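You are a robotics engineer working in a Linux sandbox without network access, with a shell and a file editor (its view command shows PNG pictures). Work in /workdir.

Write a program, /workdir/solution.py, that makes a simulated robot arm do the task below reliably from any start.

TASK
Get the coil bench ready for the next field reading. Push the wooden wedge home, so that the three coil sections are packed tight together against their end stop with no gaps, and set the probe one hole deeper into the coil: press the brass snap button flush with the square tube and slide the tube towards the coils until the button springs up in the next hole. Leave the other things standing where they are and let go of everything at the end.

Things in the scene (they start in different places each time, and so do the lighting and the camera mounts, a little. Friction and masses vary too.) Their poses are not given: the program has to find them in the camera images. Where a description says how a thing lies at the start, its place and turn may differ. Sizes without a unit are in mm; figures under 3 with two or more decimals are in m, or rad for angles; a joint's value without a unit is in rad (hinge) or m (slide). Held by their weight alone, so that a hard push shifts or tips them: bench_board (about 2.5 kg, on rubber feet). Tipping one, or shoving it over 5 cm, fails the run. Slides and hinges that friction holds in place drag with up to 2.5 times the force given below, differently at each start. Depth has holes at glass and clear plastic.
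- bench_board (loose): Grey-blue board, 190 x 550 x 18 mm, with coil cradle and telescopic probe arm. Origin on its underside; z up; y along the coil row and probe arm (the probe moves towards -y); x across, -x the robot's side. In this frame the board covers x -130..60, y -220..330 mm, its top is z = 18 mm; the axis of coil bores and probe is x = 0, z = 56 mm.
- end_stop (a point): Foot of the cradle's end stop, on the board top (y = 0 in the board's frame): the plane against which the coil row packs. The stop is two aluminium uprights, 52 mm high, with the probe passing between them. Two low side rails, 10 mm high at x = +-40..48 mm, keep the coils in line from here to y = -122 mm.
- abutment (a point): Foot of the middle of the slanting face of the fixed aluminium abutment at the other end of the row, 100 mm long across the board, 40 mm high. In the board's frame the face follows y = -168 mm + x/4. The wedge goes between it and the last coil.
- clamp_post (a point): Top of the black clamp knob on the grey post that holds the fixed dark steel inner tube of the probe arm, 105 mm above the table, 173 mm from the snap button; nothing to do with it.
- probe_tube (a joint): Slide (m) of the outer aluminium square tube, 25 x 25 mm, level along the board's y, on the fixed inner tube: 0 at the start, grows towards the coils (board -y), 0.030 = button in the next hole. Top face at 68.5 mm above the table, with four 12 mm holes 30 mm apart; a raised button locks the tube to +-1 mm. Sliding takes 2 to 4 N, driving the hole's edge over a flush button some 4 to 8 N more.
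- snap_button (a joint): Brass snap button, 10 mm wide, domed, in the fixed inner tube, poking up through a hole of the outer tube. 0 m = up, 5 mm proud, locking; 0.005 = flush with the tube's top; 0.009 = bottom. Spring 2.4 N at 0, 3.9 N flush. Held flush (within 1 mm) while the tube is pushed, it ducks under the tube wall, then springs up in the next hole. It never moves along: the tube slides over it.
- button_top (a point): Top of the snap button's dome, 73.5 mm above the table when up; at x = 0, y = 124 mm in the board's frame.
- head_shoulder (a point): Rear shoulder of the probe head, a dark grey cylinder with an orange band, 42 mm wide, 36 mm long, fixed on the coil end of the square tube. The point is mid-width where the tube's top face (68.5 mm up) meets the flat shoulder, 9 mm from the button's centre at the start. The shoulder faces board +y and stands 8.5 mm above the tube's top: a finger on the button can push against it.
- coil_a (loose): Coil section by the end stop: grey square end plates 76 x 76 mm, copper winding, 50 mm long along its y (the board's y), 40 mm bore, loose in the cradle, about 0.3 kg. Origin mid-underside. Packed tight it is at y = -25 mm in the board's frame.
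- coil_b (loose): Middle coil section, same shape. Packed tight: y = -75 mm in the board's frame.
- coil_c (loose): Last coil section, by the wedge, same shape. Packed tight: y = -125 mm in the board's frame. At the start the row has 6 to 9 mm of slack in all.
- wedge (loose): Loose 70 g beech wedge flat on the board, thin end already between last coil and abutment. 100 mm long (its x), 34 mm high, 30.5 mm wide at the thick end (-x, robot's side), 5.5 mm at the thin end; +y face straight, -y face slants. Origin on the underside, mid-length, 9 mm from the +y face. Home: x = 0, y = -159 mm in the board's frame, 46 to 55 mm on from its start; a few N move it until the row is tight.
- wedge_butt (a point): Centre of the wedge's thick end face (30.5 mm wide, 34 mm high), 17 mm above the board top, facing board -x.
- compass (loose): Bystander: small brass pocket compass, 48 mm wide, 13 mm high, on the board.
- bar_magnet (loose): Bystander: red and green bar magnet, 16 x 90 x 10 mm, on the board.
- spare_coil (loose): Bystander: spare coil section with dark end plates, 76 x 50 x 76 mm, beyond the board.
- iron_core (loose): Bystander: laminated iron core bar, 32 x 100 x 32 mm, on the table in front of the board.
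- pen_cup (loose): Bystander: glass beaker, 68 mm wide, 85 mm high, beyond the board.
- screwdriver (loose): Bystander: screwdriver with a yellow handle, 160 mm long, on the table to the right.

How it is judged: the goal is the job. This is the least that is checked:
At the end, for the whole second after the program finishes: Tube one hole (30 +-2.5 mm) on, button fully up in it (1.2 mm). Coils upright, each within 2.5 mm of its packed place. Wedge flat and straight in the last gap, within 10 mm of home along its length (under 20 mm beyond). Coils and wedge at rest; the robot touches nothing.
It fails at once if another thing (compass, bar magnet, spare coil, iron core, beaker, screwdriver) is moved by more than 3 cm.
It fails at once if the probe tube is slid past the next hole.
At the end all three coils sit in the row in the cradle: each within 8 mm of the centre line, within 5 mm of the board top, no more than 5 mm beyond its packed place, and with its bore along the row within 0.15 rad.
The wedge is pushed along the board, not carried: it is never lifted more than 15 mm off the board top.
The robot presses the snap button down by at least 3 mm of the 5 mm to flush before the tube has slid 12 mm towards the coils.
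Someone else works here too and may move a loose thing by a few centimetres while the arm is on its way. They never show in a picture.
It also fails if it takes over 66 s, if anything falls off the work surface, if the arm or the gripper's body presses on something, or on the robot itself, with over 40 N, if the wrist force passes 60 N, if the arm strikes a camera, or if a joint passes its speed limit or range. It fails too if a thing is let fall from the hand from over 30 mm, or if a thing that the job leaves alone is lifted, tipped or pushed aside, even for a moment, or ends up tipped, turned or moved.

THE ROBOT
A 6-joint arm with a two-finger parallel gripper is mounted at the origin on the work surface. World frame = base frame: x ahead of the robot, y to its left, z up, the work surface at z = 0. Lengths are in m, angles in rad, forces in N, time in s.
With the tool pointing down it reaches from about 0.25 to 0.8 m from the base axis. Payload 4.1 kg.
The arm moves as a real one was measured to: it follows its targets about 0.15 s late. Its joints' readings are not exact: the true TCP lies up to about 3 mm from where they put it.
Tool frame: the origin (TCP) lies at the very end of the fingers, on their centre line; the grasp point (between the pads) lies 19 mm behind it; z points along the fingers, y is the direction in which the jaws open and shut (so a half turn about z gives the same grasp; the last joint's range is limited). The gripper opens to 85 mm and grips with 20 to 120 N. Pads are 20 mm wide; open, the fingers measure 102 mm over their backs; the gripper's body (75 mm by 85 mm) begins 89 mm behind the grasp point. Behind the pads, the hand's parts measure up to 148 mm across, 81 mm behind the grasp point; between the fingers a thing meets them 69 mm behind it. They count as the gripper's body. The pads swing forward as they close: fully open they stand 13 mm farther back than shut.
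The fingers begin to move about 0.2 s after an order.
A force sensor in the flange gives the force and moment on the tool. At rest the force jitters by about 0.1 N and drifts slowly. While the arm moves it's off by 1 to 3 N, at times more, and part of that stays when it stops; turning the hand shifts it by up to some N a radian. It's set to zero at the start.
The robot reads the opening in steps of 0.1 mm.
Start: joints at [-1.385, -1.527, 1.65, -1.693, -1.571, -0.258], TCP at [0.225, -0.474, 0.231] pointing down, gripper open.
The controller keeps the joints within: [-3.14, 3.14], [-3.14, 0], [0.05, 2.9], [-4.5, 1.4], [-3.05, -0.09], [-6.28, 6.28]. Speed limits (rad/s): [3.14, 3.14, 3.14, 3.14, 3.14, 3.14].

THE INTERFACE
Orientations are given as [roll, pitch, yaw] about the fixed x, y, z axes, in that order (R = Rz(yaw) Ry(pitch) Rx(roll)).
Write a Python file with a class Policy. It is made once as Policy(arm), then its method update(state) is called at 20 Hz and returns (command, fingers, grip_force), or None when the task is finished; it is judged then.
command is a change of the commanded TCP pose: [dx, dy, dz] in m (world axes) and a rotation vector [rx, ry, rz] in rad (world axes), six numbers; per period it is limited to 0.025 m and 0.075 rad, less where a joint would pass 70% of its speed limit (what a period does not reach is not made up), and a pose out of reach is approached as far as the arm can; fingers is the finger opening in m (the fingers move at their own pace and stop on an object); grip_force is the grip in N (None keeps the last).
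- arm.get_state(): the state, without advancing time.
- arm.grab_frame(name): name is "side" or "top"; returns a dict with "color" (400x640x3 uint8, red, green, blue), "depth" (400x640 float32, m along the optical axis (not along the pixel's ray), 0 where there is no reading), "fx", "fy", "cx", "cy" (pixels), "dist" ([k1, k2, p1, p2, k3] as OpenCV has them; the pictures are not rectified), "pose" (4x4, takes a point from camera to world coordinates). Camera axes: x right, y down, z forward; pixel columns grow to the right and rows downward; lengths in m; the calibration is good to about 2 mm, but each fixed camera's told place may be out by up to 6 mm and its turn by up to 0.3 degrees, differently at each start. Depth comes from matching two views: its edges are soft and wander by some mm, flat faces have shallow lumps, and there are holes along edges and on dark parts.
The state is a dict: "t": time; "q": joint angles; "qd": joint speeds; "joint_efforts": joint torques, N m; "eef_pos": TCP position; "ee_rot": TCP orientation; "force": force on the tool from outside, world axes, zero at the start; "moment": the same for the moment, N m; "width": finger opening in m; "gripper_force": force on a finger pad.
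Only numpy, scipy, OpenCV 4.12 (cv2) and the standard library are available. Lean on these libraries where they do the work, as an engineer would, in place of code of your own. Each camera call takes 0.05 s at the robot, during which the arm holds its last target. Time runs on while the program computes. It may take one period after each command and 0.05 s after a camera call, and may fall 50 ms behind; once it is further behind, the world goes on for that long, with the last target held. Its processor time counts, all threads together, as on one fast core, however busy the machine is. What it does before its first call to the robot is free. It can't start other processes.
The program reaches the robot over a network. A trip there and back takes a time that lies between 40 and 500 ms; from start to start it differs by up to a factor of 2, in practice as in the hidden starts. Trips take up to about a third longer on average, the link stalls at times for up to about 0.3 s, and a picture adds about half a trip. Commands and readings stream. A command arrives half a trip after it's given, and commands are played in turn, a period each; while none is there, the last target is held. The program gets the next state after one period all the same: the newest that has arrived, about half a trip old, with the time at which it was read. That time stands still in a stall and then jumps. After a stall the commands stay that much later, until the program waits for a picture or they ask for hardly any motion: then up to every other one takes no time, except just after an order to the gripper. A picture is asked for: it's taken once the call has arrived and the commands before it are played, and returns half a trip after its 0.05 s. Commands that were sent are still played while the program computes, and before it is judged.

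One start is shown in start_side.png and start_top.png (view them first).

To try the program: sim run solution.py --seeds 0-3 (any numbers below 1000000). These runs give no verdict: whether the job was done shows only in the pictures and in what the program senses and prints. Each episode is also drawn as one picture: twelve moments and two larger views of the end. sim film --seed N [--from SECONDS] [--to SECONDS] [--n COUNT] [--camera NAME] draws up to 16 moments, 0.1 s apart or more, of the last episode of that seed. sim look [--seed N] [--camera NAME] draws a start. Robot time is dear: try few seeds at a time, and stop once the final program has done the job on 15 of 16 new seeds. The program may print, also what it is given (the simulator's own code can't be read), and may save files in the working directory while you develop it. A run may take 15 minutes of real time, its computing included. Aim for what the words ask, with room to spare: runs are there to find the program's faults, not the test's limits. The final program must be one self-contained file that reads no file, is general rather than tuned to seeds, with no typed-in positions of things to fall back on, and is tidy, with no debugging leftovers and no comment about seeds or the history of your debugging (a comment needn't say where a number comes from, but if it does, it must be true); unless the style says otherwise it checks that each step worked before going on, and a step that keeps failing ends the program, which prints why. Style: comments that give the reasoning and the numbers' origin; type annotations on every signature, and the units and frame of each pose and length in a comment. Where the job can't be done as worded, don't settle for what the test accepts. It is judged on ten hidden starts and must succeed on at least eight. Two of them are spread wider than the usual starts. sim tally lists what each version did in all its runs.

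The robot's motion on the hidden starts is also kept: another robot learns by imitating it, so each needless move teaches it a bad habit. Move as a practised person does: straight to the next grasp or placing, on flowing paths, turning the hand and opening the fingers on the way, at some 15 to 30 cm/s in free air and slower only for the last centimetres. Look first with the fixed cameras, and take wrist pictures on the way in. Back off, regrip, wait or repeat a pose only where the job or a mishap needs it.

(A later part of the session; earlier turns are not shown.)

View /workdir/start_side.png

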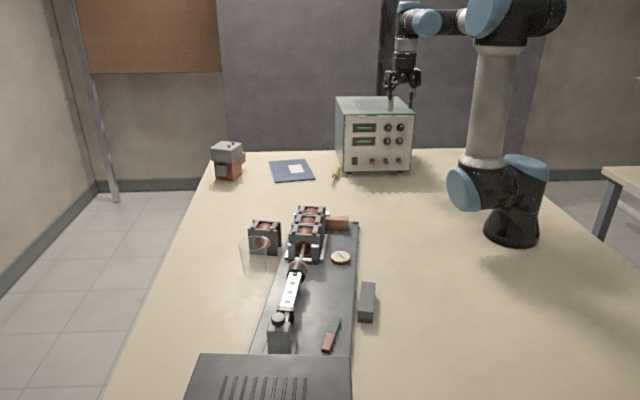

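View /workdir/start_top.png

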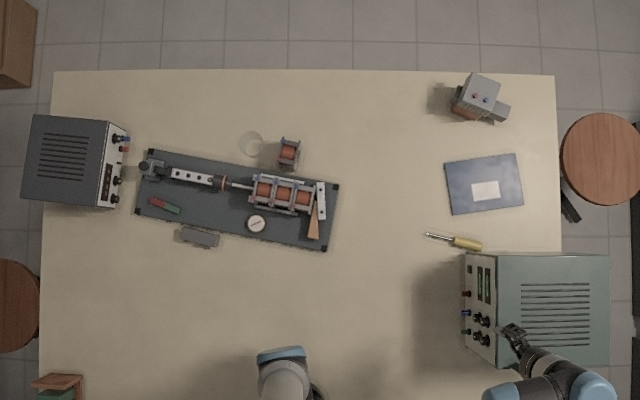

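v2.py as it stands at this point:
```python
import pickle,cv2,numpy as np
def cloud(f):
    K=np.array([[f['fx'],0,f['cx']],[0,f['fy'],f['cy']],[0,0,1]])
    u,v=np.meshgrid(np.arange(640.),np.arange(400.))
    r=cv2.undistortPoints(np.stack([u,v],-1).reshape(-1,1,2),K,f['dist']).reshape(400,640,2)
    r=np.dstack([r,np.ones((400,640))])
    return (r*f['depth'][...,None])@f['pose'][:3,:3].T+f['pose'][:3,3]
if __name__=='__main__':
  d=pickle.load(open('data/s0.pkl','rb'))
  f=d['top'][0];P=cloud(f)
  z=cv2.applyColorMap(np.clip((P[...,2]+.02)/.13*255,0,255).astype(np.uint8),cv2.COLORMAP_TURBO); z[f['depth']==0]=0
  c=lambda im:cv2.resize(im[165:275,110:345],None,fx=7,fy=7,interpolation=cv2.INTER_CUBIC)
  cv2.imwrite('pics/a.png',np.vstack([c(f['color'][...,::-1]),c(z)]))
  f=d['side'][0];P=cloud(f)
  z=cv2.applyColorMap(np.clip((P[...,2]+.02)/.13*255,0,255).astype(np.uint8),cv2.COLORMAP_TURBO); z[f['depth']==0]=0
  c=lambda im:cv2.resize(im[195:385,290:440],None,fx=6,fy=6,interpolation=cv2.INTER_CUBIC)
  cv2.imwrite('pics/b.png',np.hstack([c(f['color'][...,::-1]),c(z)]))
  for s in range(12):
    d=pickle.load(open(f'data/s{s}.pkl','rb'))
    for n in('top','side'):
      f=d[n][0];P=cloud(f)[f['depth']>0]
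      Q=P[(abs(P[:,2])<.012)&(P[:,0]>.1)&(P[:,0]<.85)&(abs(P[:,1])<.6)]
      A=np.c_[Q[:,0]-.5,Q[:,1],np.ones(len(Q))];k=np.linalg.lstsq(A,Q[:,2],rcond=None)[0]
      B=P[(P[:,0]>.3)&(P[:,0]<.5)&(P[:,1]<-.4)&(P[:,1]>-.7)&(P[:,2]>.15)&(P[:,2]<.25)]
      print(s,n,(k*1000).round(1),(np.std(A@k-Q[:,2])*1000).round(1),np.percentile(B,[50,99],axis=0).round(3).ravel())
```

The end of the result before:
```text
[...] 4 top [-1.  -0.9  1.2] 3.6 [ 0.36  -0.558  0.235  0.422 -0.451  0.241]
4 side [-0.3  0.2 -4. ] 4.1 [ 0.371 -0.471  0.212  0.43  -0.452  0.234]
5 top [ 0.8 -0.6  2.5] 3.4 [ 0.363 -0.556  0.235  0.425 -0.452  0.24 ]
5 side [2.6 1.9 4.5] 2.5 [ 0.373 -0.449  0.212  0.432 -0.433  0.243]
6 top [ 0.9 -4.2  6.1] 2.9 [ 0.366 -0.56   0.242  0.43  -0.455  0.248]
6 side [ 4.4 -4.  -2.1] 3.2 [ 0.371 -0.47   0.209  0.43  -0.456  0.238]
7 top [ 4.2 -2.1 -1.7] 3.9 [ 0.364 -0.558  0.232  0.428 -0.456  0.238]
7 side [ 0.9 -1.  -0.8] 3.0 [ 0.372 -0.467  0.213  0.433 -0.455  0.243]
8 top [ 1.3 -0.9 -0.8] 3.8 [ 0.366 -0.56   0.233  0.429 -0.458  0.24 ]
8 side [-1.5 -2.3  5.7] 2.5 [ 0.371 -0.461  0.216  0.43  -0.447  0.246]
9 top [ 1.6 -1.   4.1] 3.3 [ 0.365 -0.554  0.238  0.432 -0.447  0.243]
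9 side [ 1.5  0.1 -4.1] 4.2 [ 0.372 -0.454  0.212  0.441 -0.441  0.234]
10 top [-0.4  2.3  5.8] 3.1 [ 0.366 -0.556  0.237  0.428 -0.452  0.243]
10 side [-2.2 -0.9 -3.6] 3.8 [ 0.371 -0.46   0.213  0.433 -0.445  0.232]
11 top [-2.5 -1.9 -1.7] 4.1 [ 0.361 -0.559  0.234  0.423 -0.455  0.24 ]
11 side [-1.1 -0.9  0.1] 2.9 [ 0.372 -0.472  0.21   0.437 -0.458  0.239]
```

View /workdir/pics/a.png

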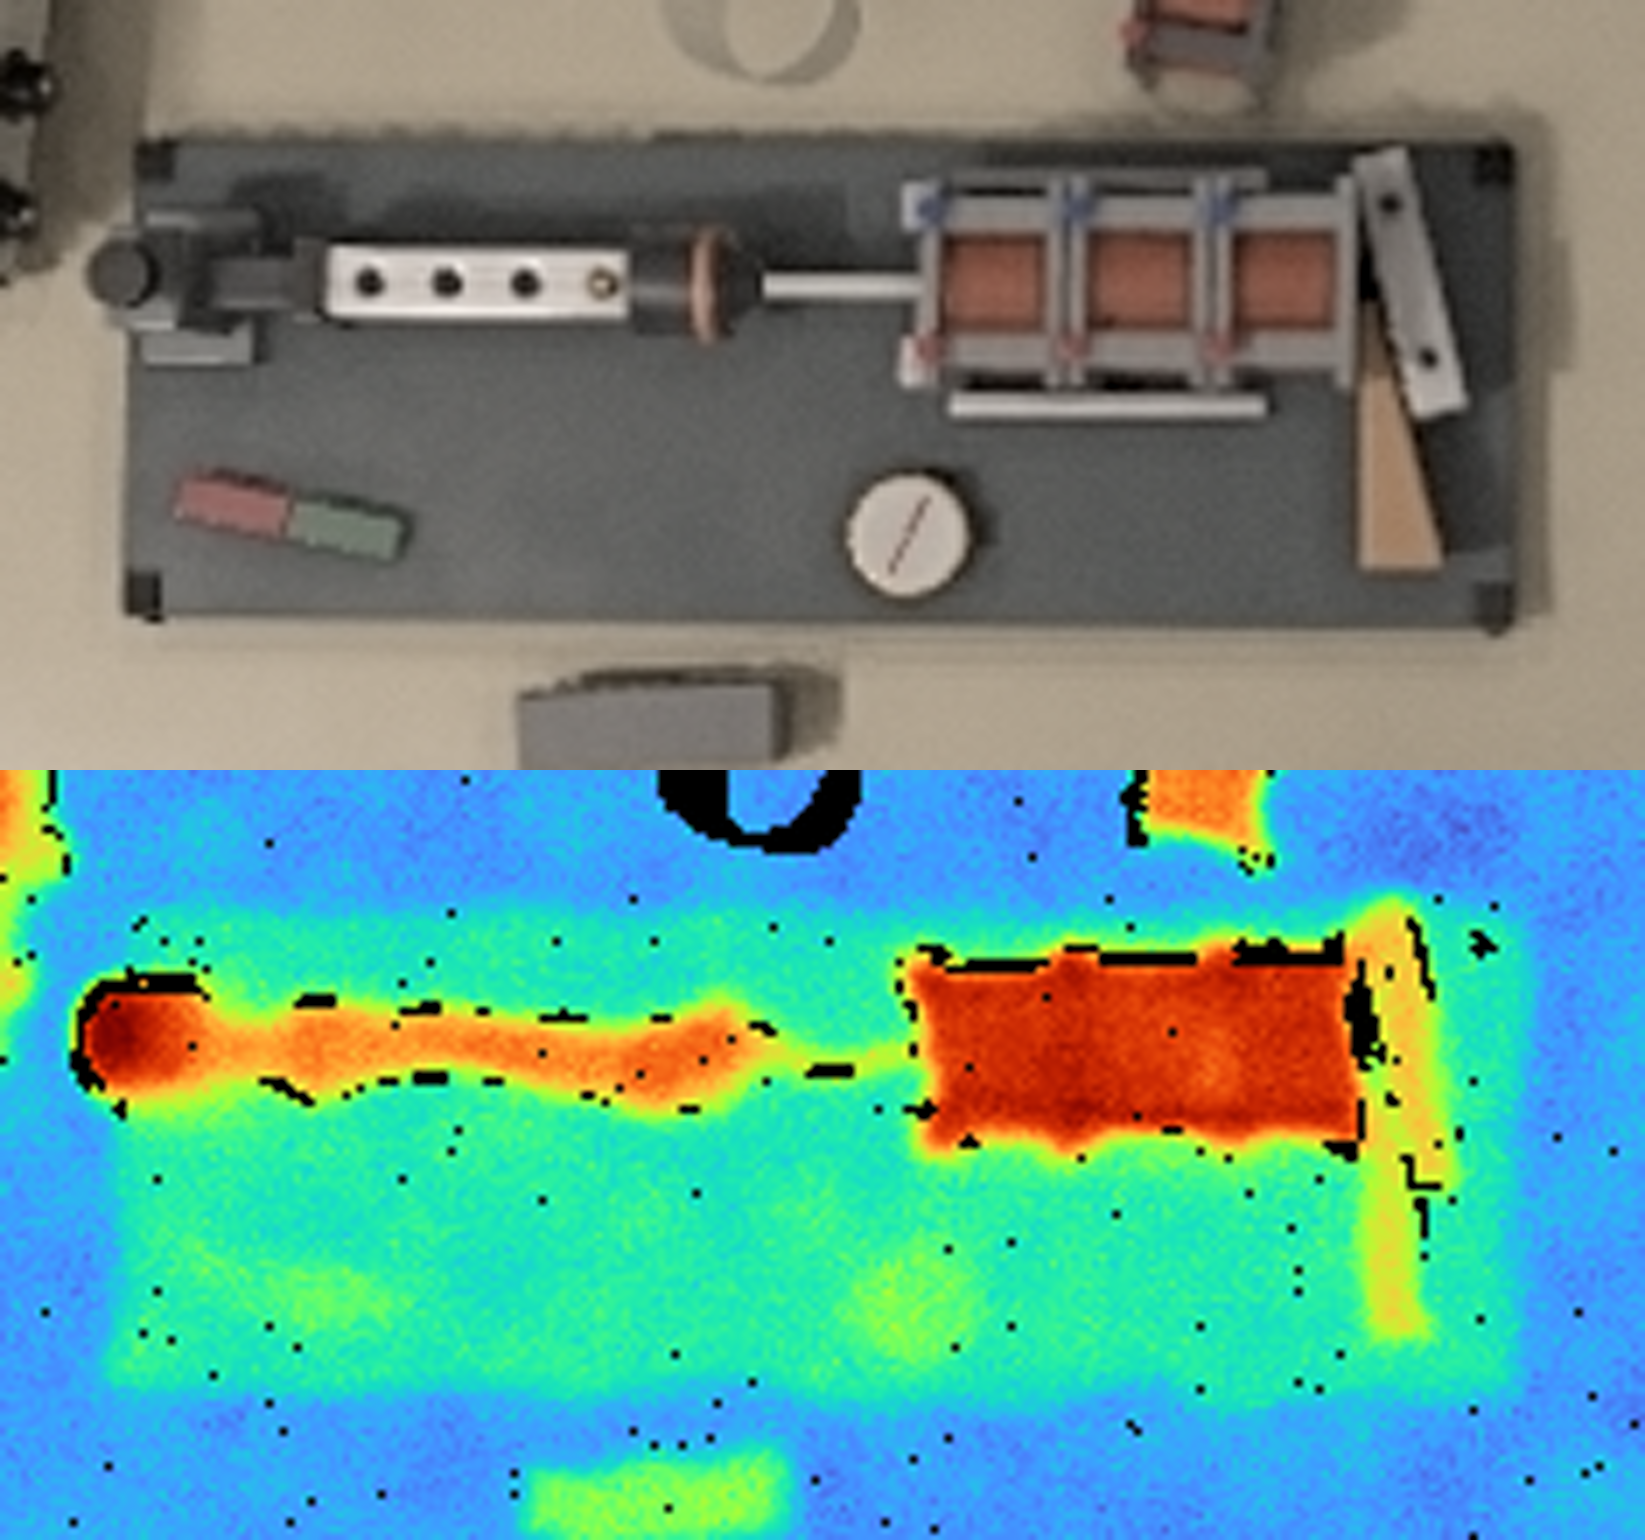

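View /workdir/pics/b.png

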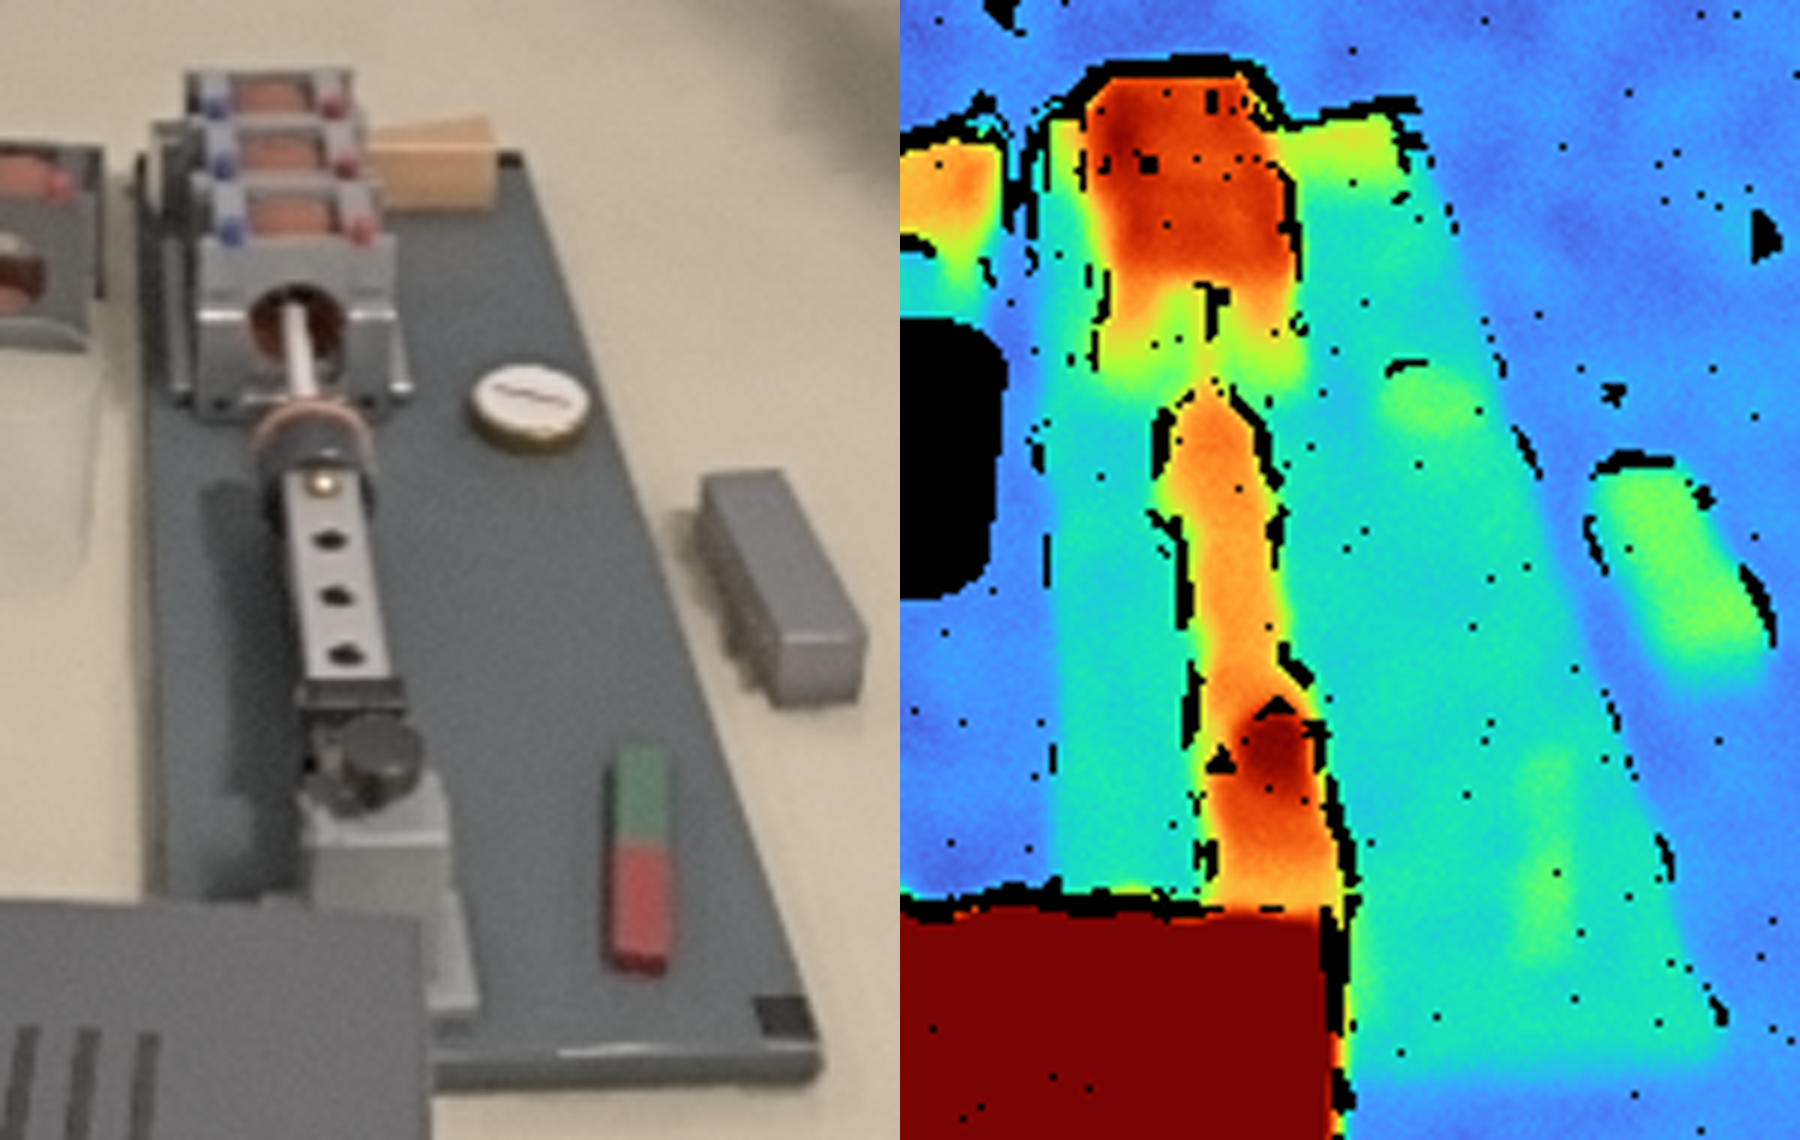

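```bash
cd /workdir; cat > per.py <<'E'
import pickle,cv2,numpy as np,time
from scipy.spatial.transform import Rotation
from scipy.optimize import least_squares
from scipy.ndimage import map_coordinates, gaussian_filter1d
class View:
    def __init__(s,f,pose=None):
        s.color=f['color'];s.depth=f['depth'];s.dist=np.asarray(f['dist'],float)
        s.K=np.array([[f['fx'],0,f['cx']],[0,f['fy'],f['cy']],[0,0,1]]);s.pose=np.array(f['pose'] if pose is None else pose)
        s.grey=cv2.cvtColor(s.color,cv2.COLOR_RGB2GRAY).astype(np.float32)
    def cloud(s,step):
        v,u=np.nonzero(s.depth[::step,::step]>0);u=u*step;v=v*step
        r=cv2.undistortPoints(np.c_[u,v].astype(float)[:,None],s.K,s.dist)[:,0]
        return (np.c_[r,np.ones(len(r))]*s.depth[v,u,None])@s.pose[:3,:3].T+s.pose[:3,3]
    def project(s,P):
        c=(P-s.pose[:3,3])@s.pose[:3,:3];n=c[...,:2]/c[...,2:];r=(n**2).sum(-1,keepdims=True)
        return n*(1+s.dist[0]*r)*s.K[0,0]+s.K[:2,2]
    def level(s):
        P=s.cloud(4);P=P[(abs(P[:,2])<.02)&(np.hypot(P[:,0],P[:,1])<1.1)&(P[:,0]>0)]
        A=np.c_[P[:,:2]-s.pose[:2,3],np.ones(len(P))];m=np.ones(len(P),bool)
        for tol in(.010,.006,.005,.005):
            k=np.linalg.lstsq(A[m],P[m,2],rcond=None)[0];m=abs(A@k-P[:,2])<tol
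        s.pose[:3,:3]=Rotation.from_rotvec([-k[1],k[0],0]).as_matrix()@s.pose[:3,:3]
        return k
    def ortho(s,b,xs,ys,z,im=None):
        X,Y=np.meshgrid(xs,ys,indexing='ij')
        uv=s.project(tow(b,np.dstack([X,Y,0*X+z]))).astype(np.float32)
        return cv2.remap(s.color if im is None else im,uv,None,cv2.INTER_CUBIC)
def tow(b,p):
    return p@Rotation.from_euler('z',b[2]).as_matrix().T+[b[0],b[1],0]
if __name__=='__main__':
  for n in('top','side'):
   for lev in(0,1,2):
    ref=None;o=[]
    for sd in range(12):
        d=pickle.load(open(f'data/s{sd}.pkl','rb'));v=View(d[n][0])
        if lev:k=v.level()
        if lev==2:v.pose[2,3]-=k[2]
        im=v.ortho((0,0,0),np.arange(.42,.66,.001),np.arange(-.74,-.46,.001),.006,v.color[...,0].astype(np.float32))
        if ref is None: ref=im[20:-20,20:-20];cv2.imwrite(f'pics/n{n}.png',im)
        r=cv2.matchTemplate(im,ref,cv2.TM_CCOEFF_NORMED);o.append(cv2.minMaxLoc(r)[3][::-1])
    o=np.array(o)-np.mean(o,0);print(n,lev,o.std(0).round(1));print(o.T.round(0))
E
python3 per.py
```

```text
top 0 [4.1 4.3]
[[ 4. -4.  8.  1. -6. -2.  1.  1. -0.  6. -1. -5.]
 [ 1. 12. -1. -6.  1.  2. -4. -2. -3.  2.  1. -1.]]
top 1 [3.  2.3]
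[[ 5. -1.  4.  2. -4. -2. -0. -4. -0.  5. -0. -1.]
 [-1.  4. -1. -1.  1.  1.  3. -1. -4.  3. -3. -0.]]
top 2 [2.8 2.6]
[[ 4. -1.  3.  1. -4. -3. -1. -4.  0.  5. -1. -1.]
 [ 1.  2. -1.  1.  1.  1.  4. -3. -5.  4. -2. -2.]]
side 0 [ 4.5 12. ]
[[ -2.  -3.   8.  -5.   1.  -0.  -4.   3.  -7.   5.  -1.   6.]
 [  9.  -6.  10. -11.   7.  -1. -11. -10. -11.  28.  10. -11.]]
side 1 [4. 8.]
[[ -0.  -1.   4.  -5.   2.  -1.  -7.   3.  -4.   6.  -0.   6.]
 [  1.   8.   8.   2.   4. -10.  -1.  -5. -13.  13.   3. -12.]]
side 2 [4.1 6.5]
[[ 0. -2.  4. -5.  2. -1. -8.  2. -4.  6.  0.  6.]
 [14.  1.  1. -1. -6.  9. -6. -6. -5.  6. -5. -6.]]
[ WARN:0@0.271] global loadsave.cpp:1063 imwrite_ Unsupported depth image for selected encoder is fallbacked to CV_8U.
```

```bash
cd /workdir; cat > per2.py <<'E'
from per import *
def coarse(v):
    P=v.cloud(2);g=.008;o=np.array([0.0,-.8]);sh=(140,200)
    ij=np.round((P[:,:2]-o)/g).astype(int);m=(ij>=0).all(1)&(ij<sh).all(1)&(P[:,2]>-.02)&(P[:,2]<.115)
    H=np.zeros(sh,np.float32);H[ij[m,0],ij[m,1]]=P[m,2]
    r=np.arange(-48,49)*g;X,Y=np.meshgrid(r,r,indexing='ij');best=(-1,)
    boxes=[(-130,60,-220,330,18),(-12,12,80,290,68),(-20,20,270,315,95),(-50,50,-190,-150,55),(-38,38,-154,0,94)]
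    for a in np.arange(-.8,.81,.04):
        x=(X*np.cos(a)+Y*np.sin(a))*1000;y=(-X*np.sin(a)+Y*np.cos(a))*1000;T=np.zeros(X.shape,np.float32)
        for x0,x1,y0,y1,z in boxes:T[(x>x0)&(x<x1)&(y>y0)&(y<y1)]=z/1000
        M=(x>-150)&(x<80)&(y>-240)&(y<350);T[M]-=T[M].mean()
        _,s,_,l=cv2.minMaxLoc(cv2.matchTemplate(H,T/(T**2).sum(),cv2.TM_CCORR))
        if s>best[0]:best=(s,np.array([o[0]+(l[1]+48)*g,o[1]+(l[0]+48)*g,a]))
    return best
def line(a,b,n,k):
    return np.c_[np.linspace(a,b,k)/1000,np.tile(n,(k,1))]
E=np.vstack([line((-130,-200,17),(-130,310,17),(-1,0,0),50),line((60,-140,17),(60,310,17),(1,0,0),50),line((-110,-220,17),(40,-220,17),(0,-1,0),25),line((-110,330,17),(40,330,17),(0,1,0),25),
 line((-12.5,122,68.5),(-12.5,195,68.5),(1,0,0),15),line((12.5,122,68.5),(12.5,195,68.5),(-1,0,0),15)])
G=np.repeat(range(6),[50,50,25,25,15,15])
def fine(v,b):
    for reach in(.016,.006,.004):
        s=np.arange(-reach,reach+1e-6,.00025)
        P=tow(b,E[:,None,:3]+s[None,:,None]*E[:,None,3:])
        pr=cv2.remap(v.grey,v.project(P).astype(np.float32),None,cv2.INTER_CUBIC)
        gr=gaussian_filter1d(np.log(pr+20),5,order=1,axis=1);i=gr.argmax(1);Q=P[np.arange(len(E)),i]
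        f=lambda b:((Q-tow(b,E[:,:3]))*tow((0,0,b[2]),E[:,3:])).sum(1)
        b=least_squares(f,b,loss='cauchy',f_scale=reach/4).x
    return b,f(b)
if __name__=='__main__':
  O=[]
  for sd in range(12):
    d=pickle.load(open(f'data/s{sd}.pkl','rb'));t=time.time();v=View(d['top'][0]);k=v.level();v.pose[2,3]-=k[2]
    s,b0=coarse(v);t1=time.time();b,r=fine(v,b0)
    print(sd,round(s,2),b.round(4),(b-b0).round(3),[round(float(np.median(r[G==g]))*1000,1) for g in range(6)],(abs(r)<.0015).mean().round(2),round(t1-t,3),round(time.time()-t1,3),k[2].round(4))
    w=View(d['side'][0]);k=w.level();w.pose[2,3]-=k[2]
    a=[u.ortho(b,np.arange(.03,-.03,-.0005),np.arange(.26,.06,-.0005),.0685) for u in(v,w)]
    for q in a:
      for y in(124,154,184,214):cv2.circle(q,((260-y)*2,60),1,(0,255,0),-1)
    c=v.ortho(b,np.arange(-.14,.06,.0005),np.arange(-.135,-.1949,-.0005),.052).transpose(1,0,2)
    O.append(np.hstack(a+[c]))
  cv2.imwrite('pics/a.png',np.vstack(O)[...,::-1])
E
python3 per2.py
```

View /workdir/pics/a.png

```text
0 0.79 [ 0.5401  0.1415 -0.0112] [-0.004 -0.003 -0.011] [-0.3, -0.5, -0.8, -1.9, -1.7, -0.0] 0.73 0.056 0.013 0.0068
1 0.75 [0.5354 0.1472 0.1797] [-0.001 -0.005  0.02 ] [-0.2, 0.4, 0.7, 0.1, -1.6, 0.1] 0.68 0.049 0.009 -0.0017
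2 0.78 [ 0.5738 -0.0906 -0.163 ] [-0.002 -0.003 -0.003] [-0.5, -0.3, -1.0, -0.5, -0.5, -0.5] 0.92 0.049 0.008 0.0031
3 0.75 [ 0.5556 -0.0305  0.0351] [-0.004  0.01   0.035] [0.1, 0.1, -1.2, -1.7, -0.5, -1.7] 0.67 0.047 0.011 0.0071
4 0.74 [ 0.5864 -0.0171 -0.1707] [-0.006 -0.001 -0.011] [-0.5, -0.3, -0.6, -1.9, -1.5, -0.7] 0.73 0.048 0.01 0.0009
5 0.77 [ 0.6219 -0.0123 -0.0887] [-0.002  0.004 -0.009] [-0.3, -0.6, -1.1, -2.4, -1.2, -0.8] 0.77 0.051 0.011 0.002
6 0.77 [ 0.5953 -0.1259 -0.045 ] [-0.005  0.002 -0.005] [-0.9, -0.7, -0.5, -2.5, -1.9, -0.6] 0.68 0.05 0.01 0.0066
7 0.77 [ 0.5275  0.1397 -0.1077] [-0.001  0.004  0.012] [0.2, -0.2, 0.5, 0.3, 0.0, -2.3] 0.79 0.05 0.009 -0.0024
8 0.76 [0.5455 0.0639 0.1125] [-0.006 -0.    -0.007] [0.2, 0.5, -0.0, 0.0, -0.7, -0.8] 0.86 0.05 0.008 -0.0014
9 0.73 [ 0.6637 -0.073   0.109 ] [-0.    -0.001 -0.011] [-0.5, -0.7, -2.2, -0.8, -0.5, -1.0] 0.8 0.05 0.01 0.004
10 0.77 [ 0.5507 -0.1002 -0.1443] [-0.001 -0.004  0.016] [-0.4, -0.1, -2.2, -0.6, -1.9, 0.2] 0.61 0.05 0.009 0.0059
11 0.75 [ 0.5573 -0.0087 -0.1759] [-0.003 -0.001 -0.016] [0.3, 0.5, -0.1, -0.2, -1.1, -1.0] 0.79 0.05 0.009 -0.0021
```

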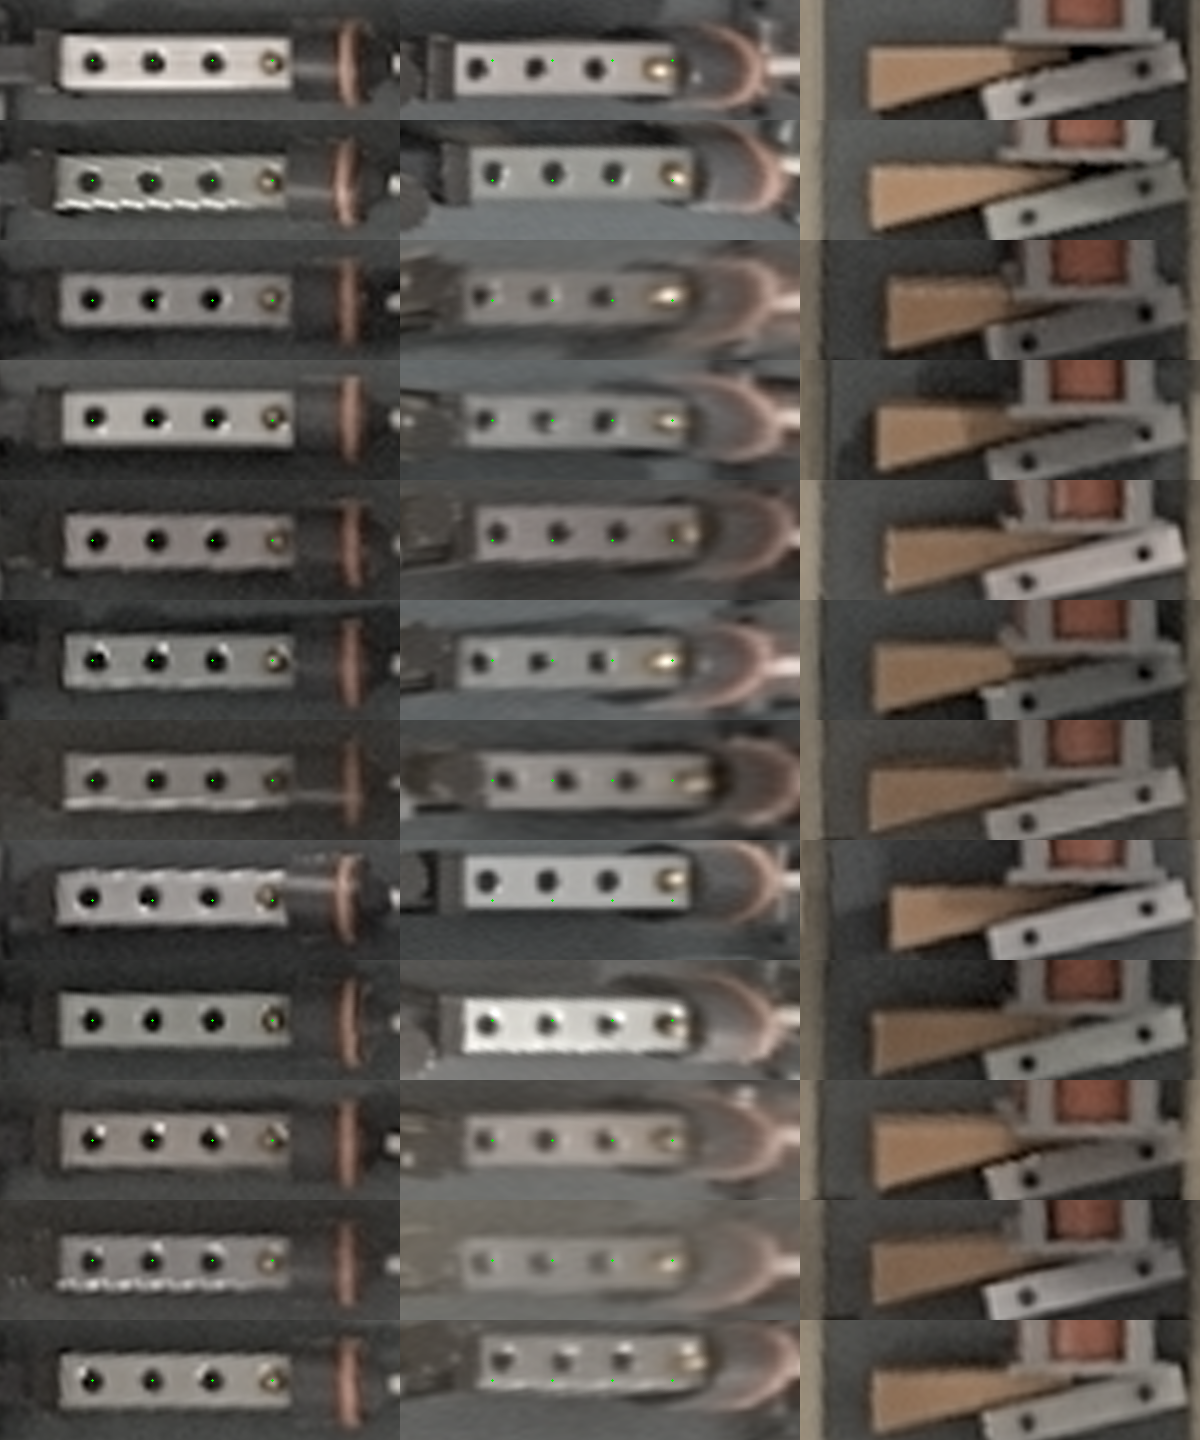

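```bash
cd /workdir; python3 - <<'E'
a=open('per.py').read().split("if __name__")[0]
b=open('per2.py').read().split("if __name__")[0].replace('from per import *','')
open('exp.py','w').write(a+b+'''
from scipy.interpolate import BPoly
class Policy:
    def __init__(s,arm):
        s.arm=arm;s.st=arm.get_state();s.p=s.st['eef_pos'].copy();s.R=Rotation.from_euler('xyz',s.st['ee_rot']);s.w=.085
        s.log=[];s.fr=[];s.tag='';s.g=s.job()
    def update(s,st):
        s.st=st
        try:p,R=next(s.g)
        except StopIteration:
            pickle.dump((s.log,s.fr,s.b),open('/workdir/data/e_%d.pkl'%(s.b[0]*1e4),'wb'));print(int(s.b[0]*1e4));return None
        c=np.r_[p-s.p,(R*s.R.inv()).as_rotvec()];s.p=p;s.R=R;s.log.append((s.tag,p,st));return c,s.w,100
    def look(s):
        f=s.arm.grab_frame('top');g=s.arm.grab_frame('side');v=View(f);v.level()
        sc,b=coarse(v);b,r=fine(v,b);print(s.st['t'],sc,b,(abs(r)<.0015).mean());s.fr.append((f,g,s.arm.get_state(),b));return b
    def move(s,pts,R,v=.25):
        c=BPoly(np.array([s.p]+pts)[:,None],[0,1])(np.linspace(0,1,200));L=np.r_[0,np.cumsum(np.linalg.norm(np.diff(c,axis=0),axis=1))]
        n=int(max(L[-1]/v*1.4,.6)*20);R0=s.R;rv=(R*R0.inv()).as_rotvec()
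        for i in range(1,n+1):
            u=.5-.5*np.cos(np.pi*i/n)
            if u>.2:s.w=0
            yield np.array([np.interp(u*L[-1],L,c[:,k]) for k in range(3)]),Rotation.from_rotvec(rv*u)*R0
    def wait(s,n):
        for i in range(n):yield s.p,s.R
    def push(s,d,L,v,F):
        f0=s.st['force'].copy()
        for i in range(int(L/v*20)):
            if -(s.st['force']-f0)@d>F:break
            yield s.p+d*v/20,s.R
        yield from s.wait(8)
    def job(s):
        b=s.look();ori=lambda t:Rotation.from_euler('xyz',[np.pi,-t,b[2]]);W=lambda *p:tow(b,np.array(p)/1000)
        yield from s.move([s.p+[0,.05,.06],W(-130,-165,200),W(-130,-165,80)],ori(.5));yield from s.wait(6)
        s.b=b=s.look();ex=tow((0,0,b[2]),np.eye(3))
        yield from s.move([W(-128,-163,36)],ori(.5));yield from s.wait(6);s.look()
        s.tag='wedge';yield from s.push(ex[0],.055,.03,12);yield from s.push(ex[0],.025,.008,10);s.look();s.tag=''
        yield from s.move([W(-100,-163,80),W(-80,-100,190),W(0,129,150),W(0,129,90)],ori(0));yield from s.wait(6);s.look()
        s.tag='down';yield from s.push(-ex[2],.028,.006,5);s.look()
        s.tag='slide';yield from s.push(-ex[1],.042,.008,20);s.look();s.tag=''
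        yield from s.move([s.p+[0,.003,.06]],ori(0));yield from s.wait(6);s.look()
''')
E
sim run exp.py --seeds 2-3; ls . pics data
```

```text
seed 2: ran (26.12 s, 0.1 s of it while the program computed)
  peaks (forces smoothed over 0.04 s; joint_speed as a share of its limit): {'wrist_N': 24.92, 'joint_speed': 0.28}
  printed:
    0.0 0.780066967010498 [ 0.5740394  -0.09048931 -0.16349152] 0.9333333333333333
    2.7333 0.7402092218399048 [ 0.57397304 -0.09062441 -0.16347857] 0.9333333333333333
    3.975 0.7499170899391174 [ 0.57407636 -0.09011725 -0.16323263] 0.9333333333333333
    10.0 0.7615906596183777 [ 0.58247652 -0.09093275 -0.14201853] 0.9277777777777778
    12.7333 0.6968634128570557 [ 0.58146789 -0.09123875 -0.14345214] 0.6166666666666667
    17.1083 0.7282100319862366 [ 0.5812627  -0.09114796 -0.14409616] 0.6388888888888888
    23.1 0.7524513602256775 [ 0.58154447 -0.09168454 -0.14361727] 0.7444444444444445
    24.3417 0.7420308589935303 [ 0.58044009 -0.09312089 -0.14407404] 0.65
    5739
seed 3: ran (26.24 s, 0.05 s of it while the program computed)
  peaks (forces smoothed over 0.04 s; joint_speed as a share of its limit): {'wrist_N': 28.21, 'joint_speed': 0.25}
  printed:
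    0.0 0.7555544972419739 [ 0.55587061 -0.03050346  0.03293438] 0.7333333333333333
    2.925 0.7125959396362305 [ 0.5567821  -0.0305354   0.03140775] 0.7166666666666667
    4.1417 0.7533268332481384 [ 0.55552312 -0.03075558  0.0308921 ] 0.7388888888888889
    10.1917 0.7074788808822632 [ 0.56142012 -0.03137895  0.04668694] 0.7111111111111111
    12.9417 0.695483386516571 [ 0.56165476 -0.0315459   0.04769457] 0.6222222222222222
    17.3167 0.7142490744590759 [ 0.56230088 -0.03158186  0.04876788] 0.6333333333333333
    23.2917 0.738480806350708 [ 0.56154096 -0.03199918  0.04900261] 0.7111111111111111
    24.525 0.7142751812934875 [ 0.56171225 -0.03166905  0.0492761 ] 0.6611111111111111
    5567
seed 2 drawn, picture: /workdir/pics/film_16_2.png
seed 3 drawn, picture: /workdir/pics/film_16_3.png
2 run
.:
data
exp.py
grab.py
log
per.py
per2.py
pics
start_side.png
start_top.png
v.py
v2.py

data:
e_5567.pkl
e_5739.pkl
s0.pkl
s1.pkl
s10.pkl
s11.pkl
s2.pkl
s3.pkl
s4.pkl
s5.pkl
s6.pkl
s7.pkl
s8.pkl
s9.pkl

pics:
S.png
T.png
a.png
b.png
film_16_2.png
film_16_3.png
nside.png
ntop.png
```

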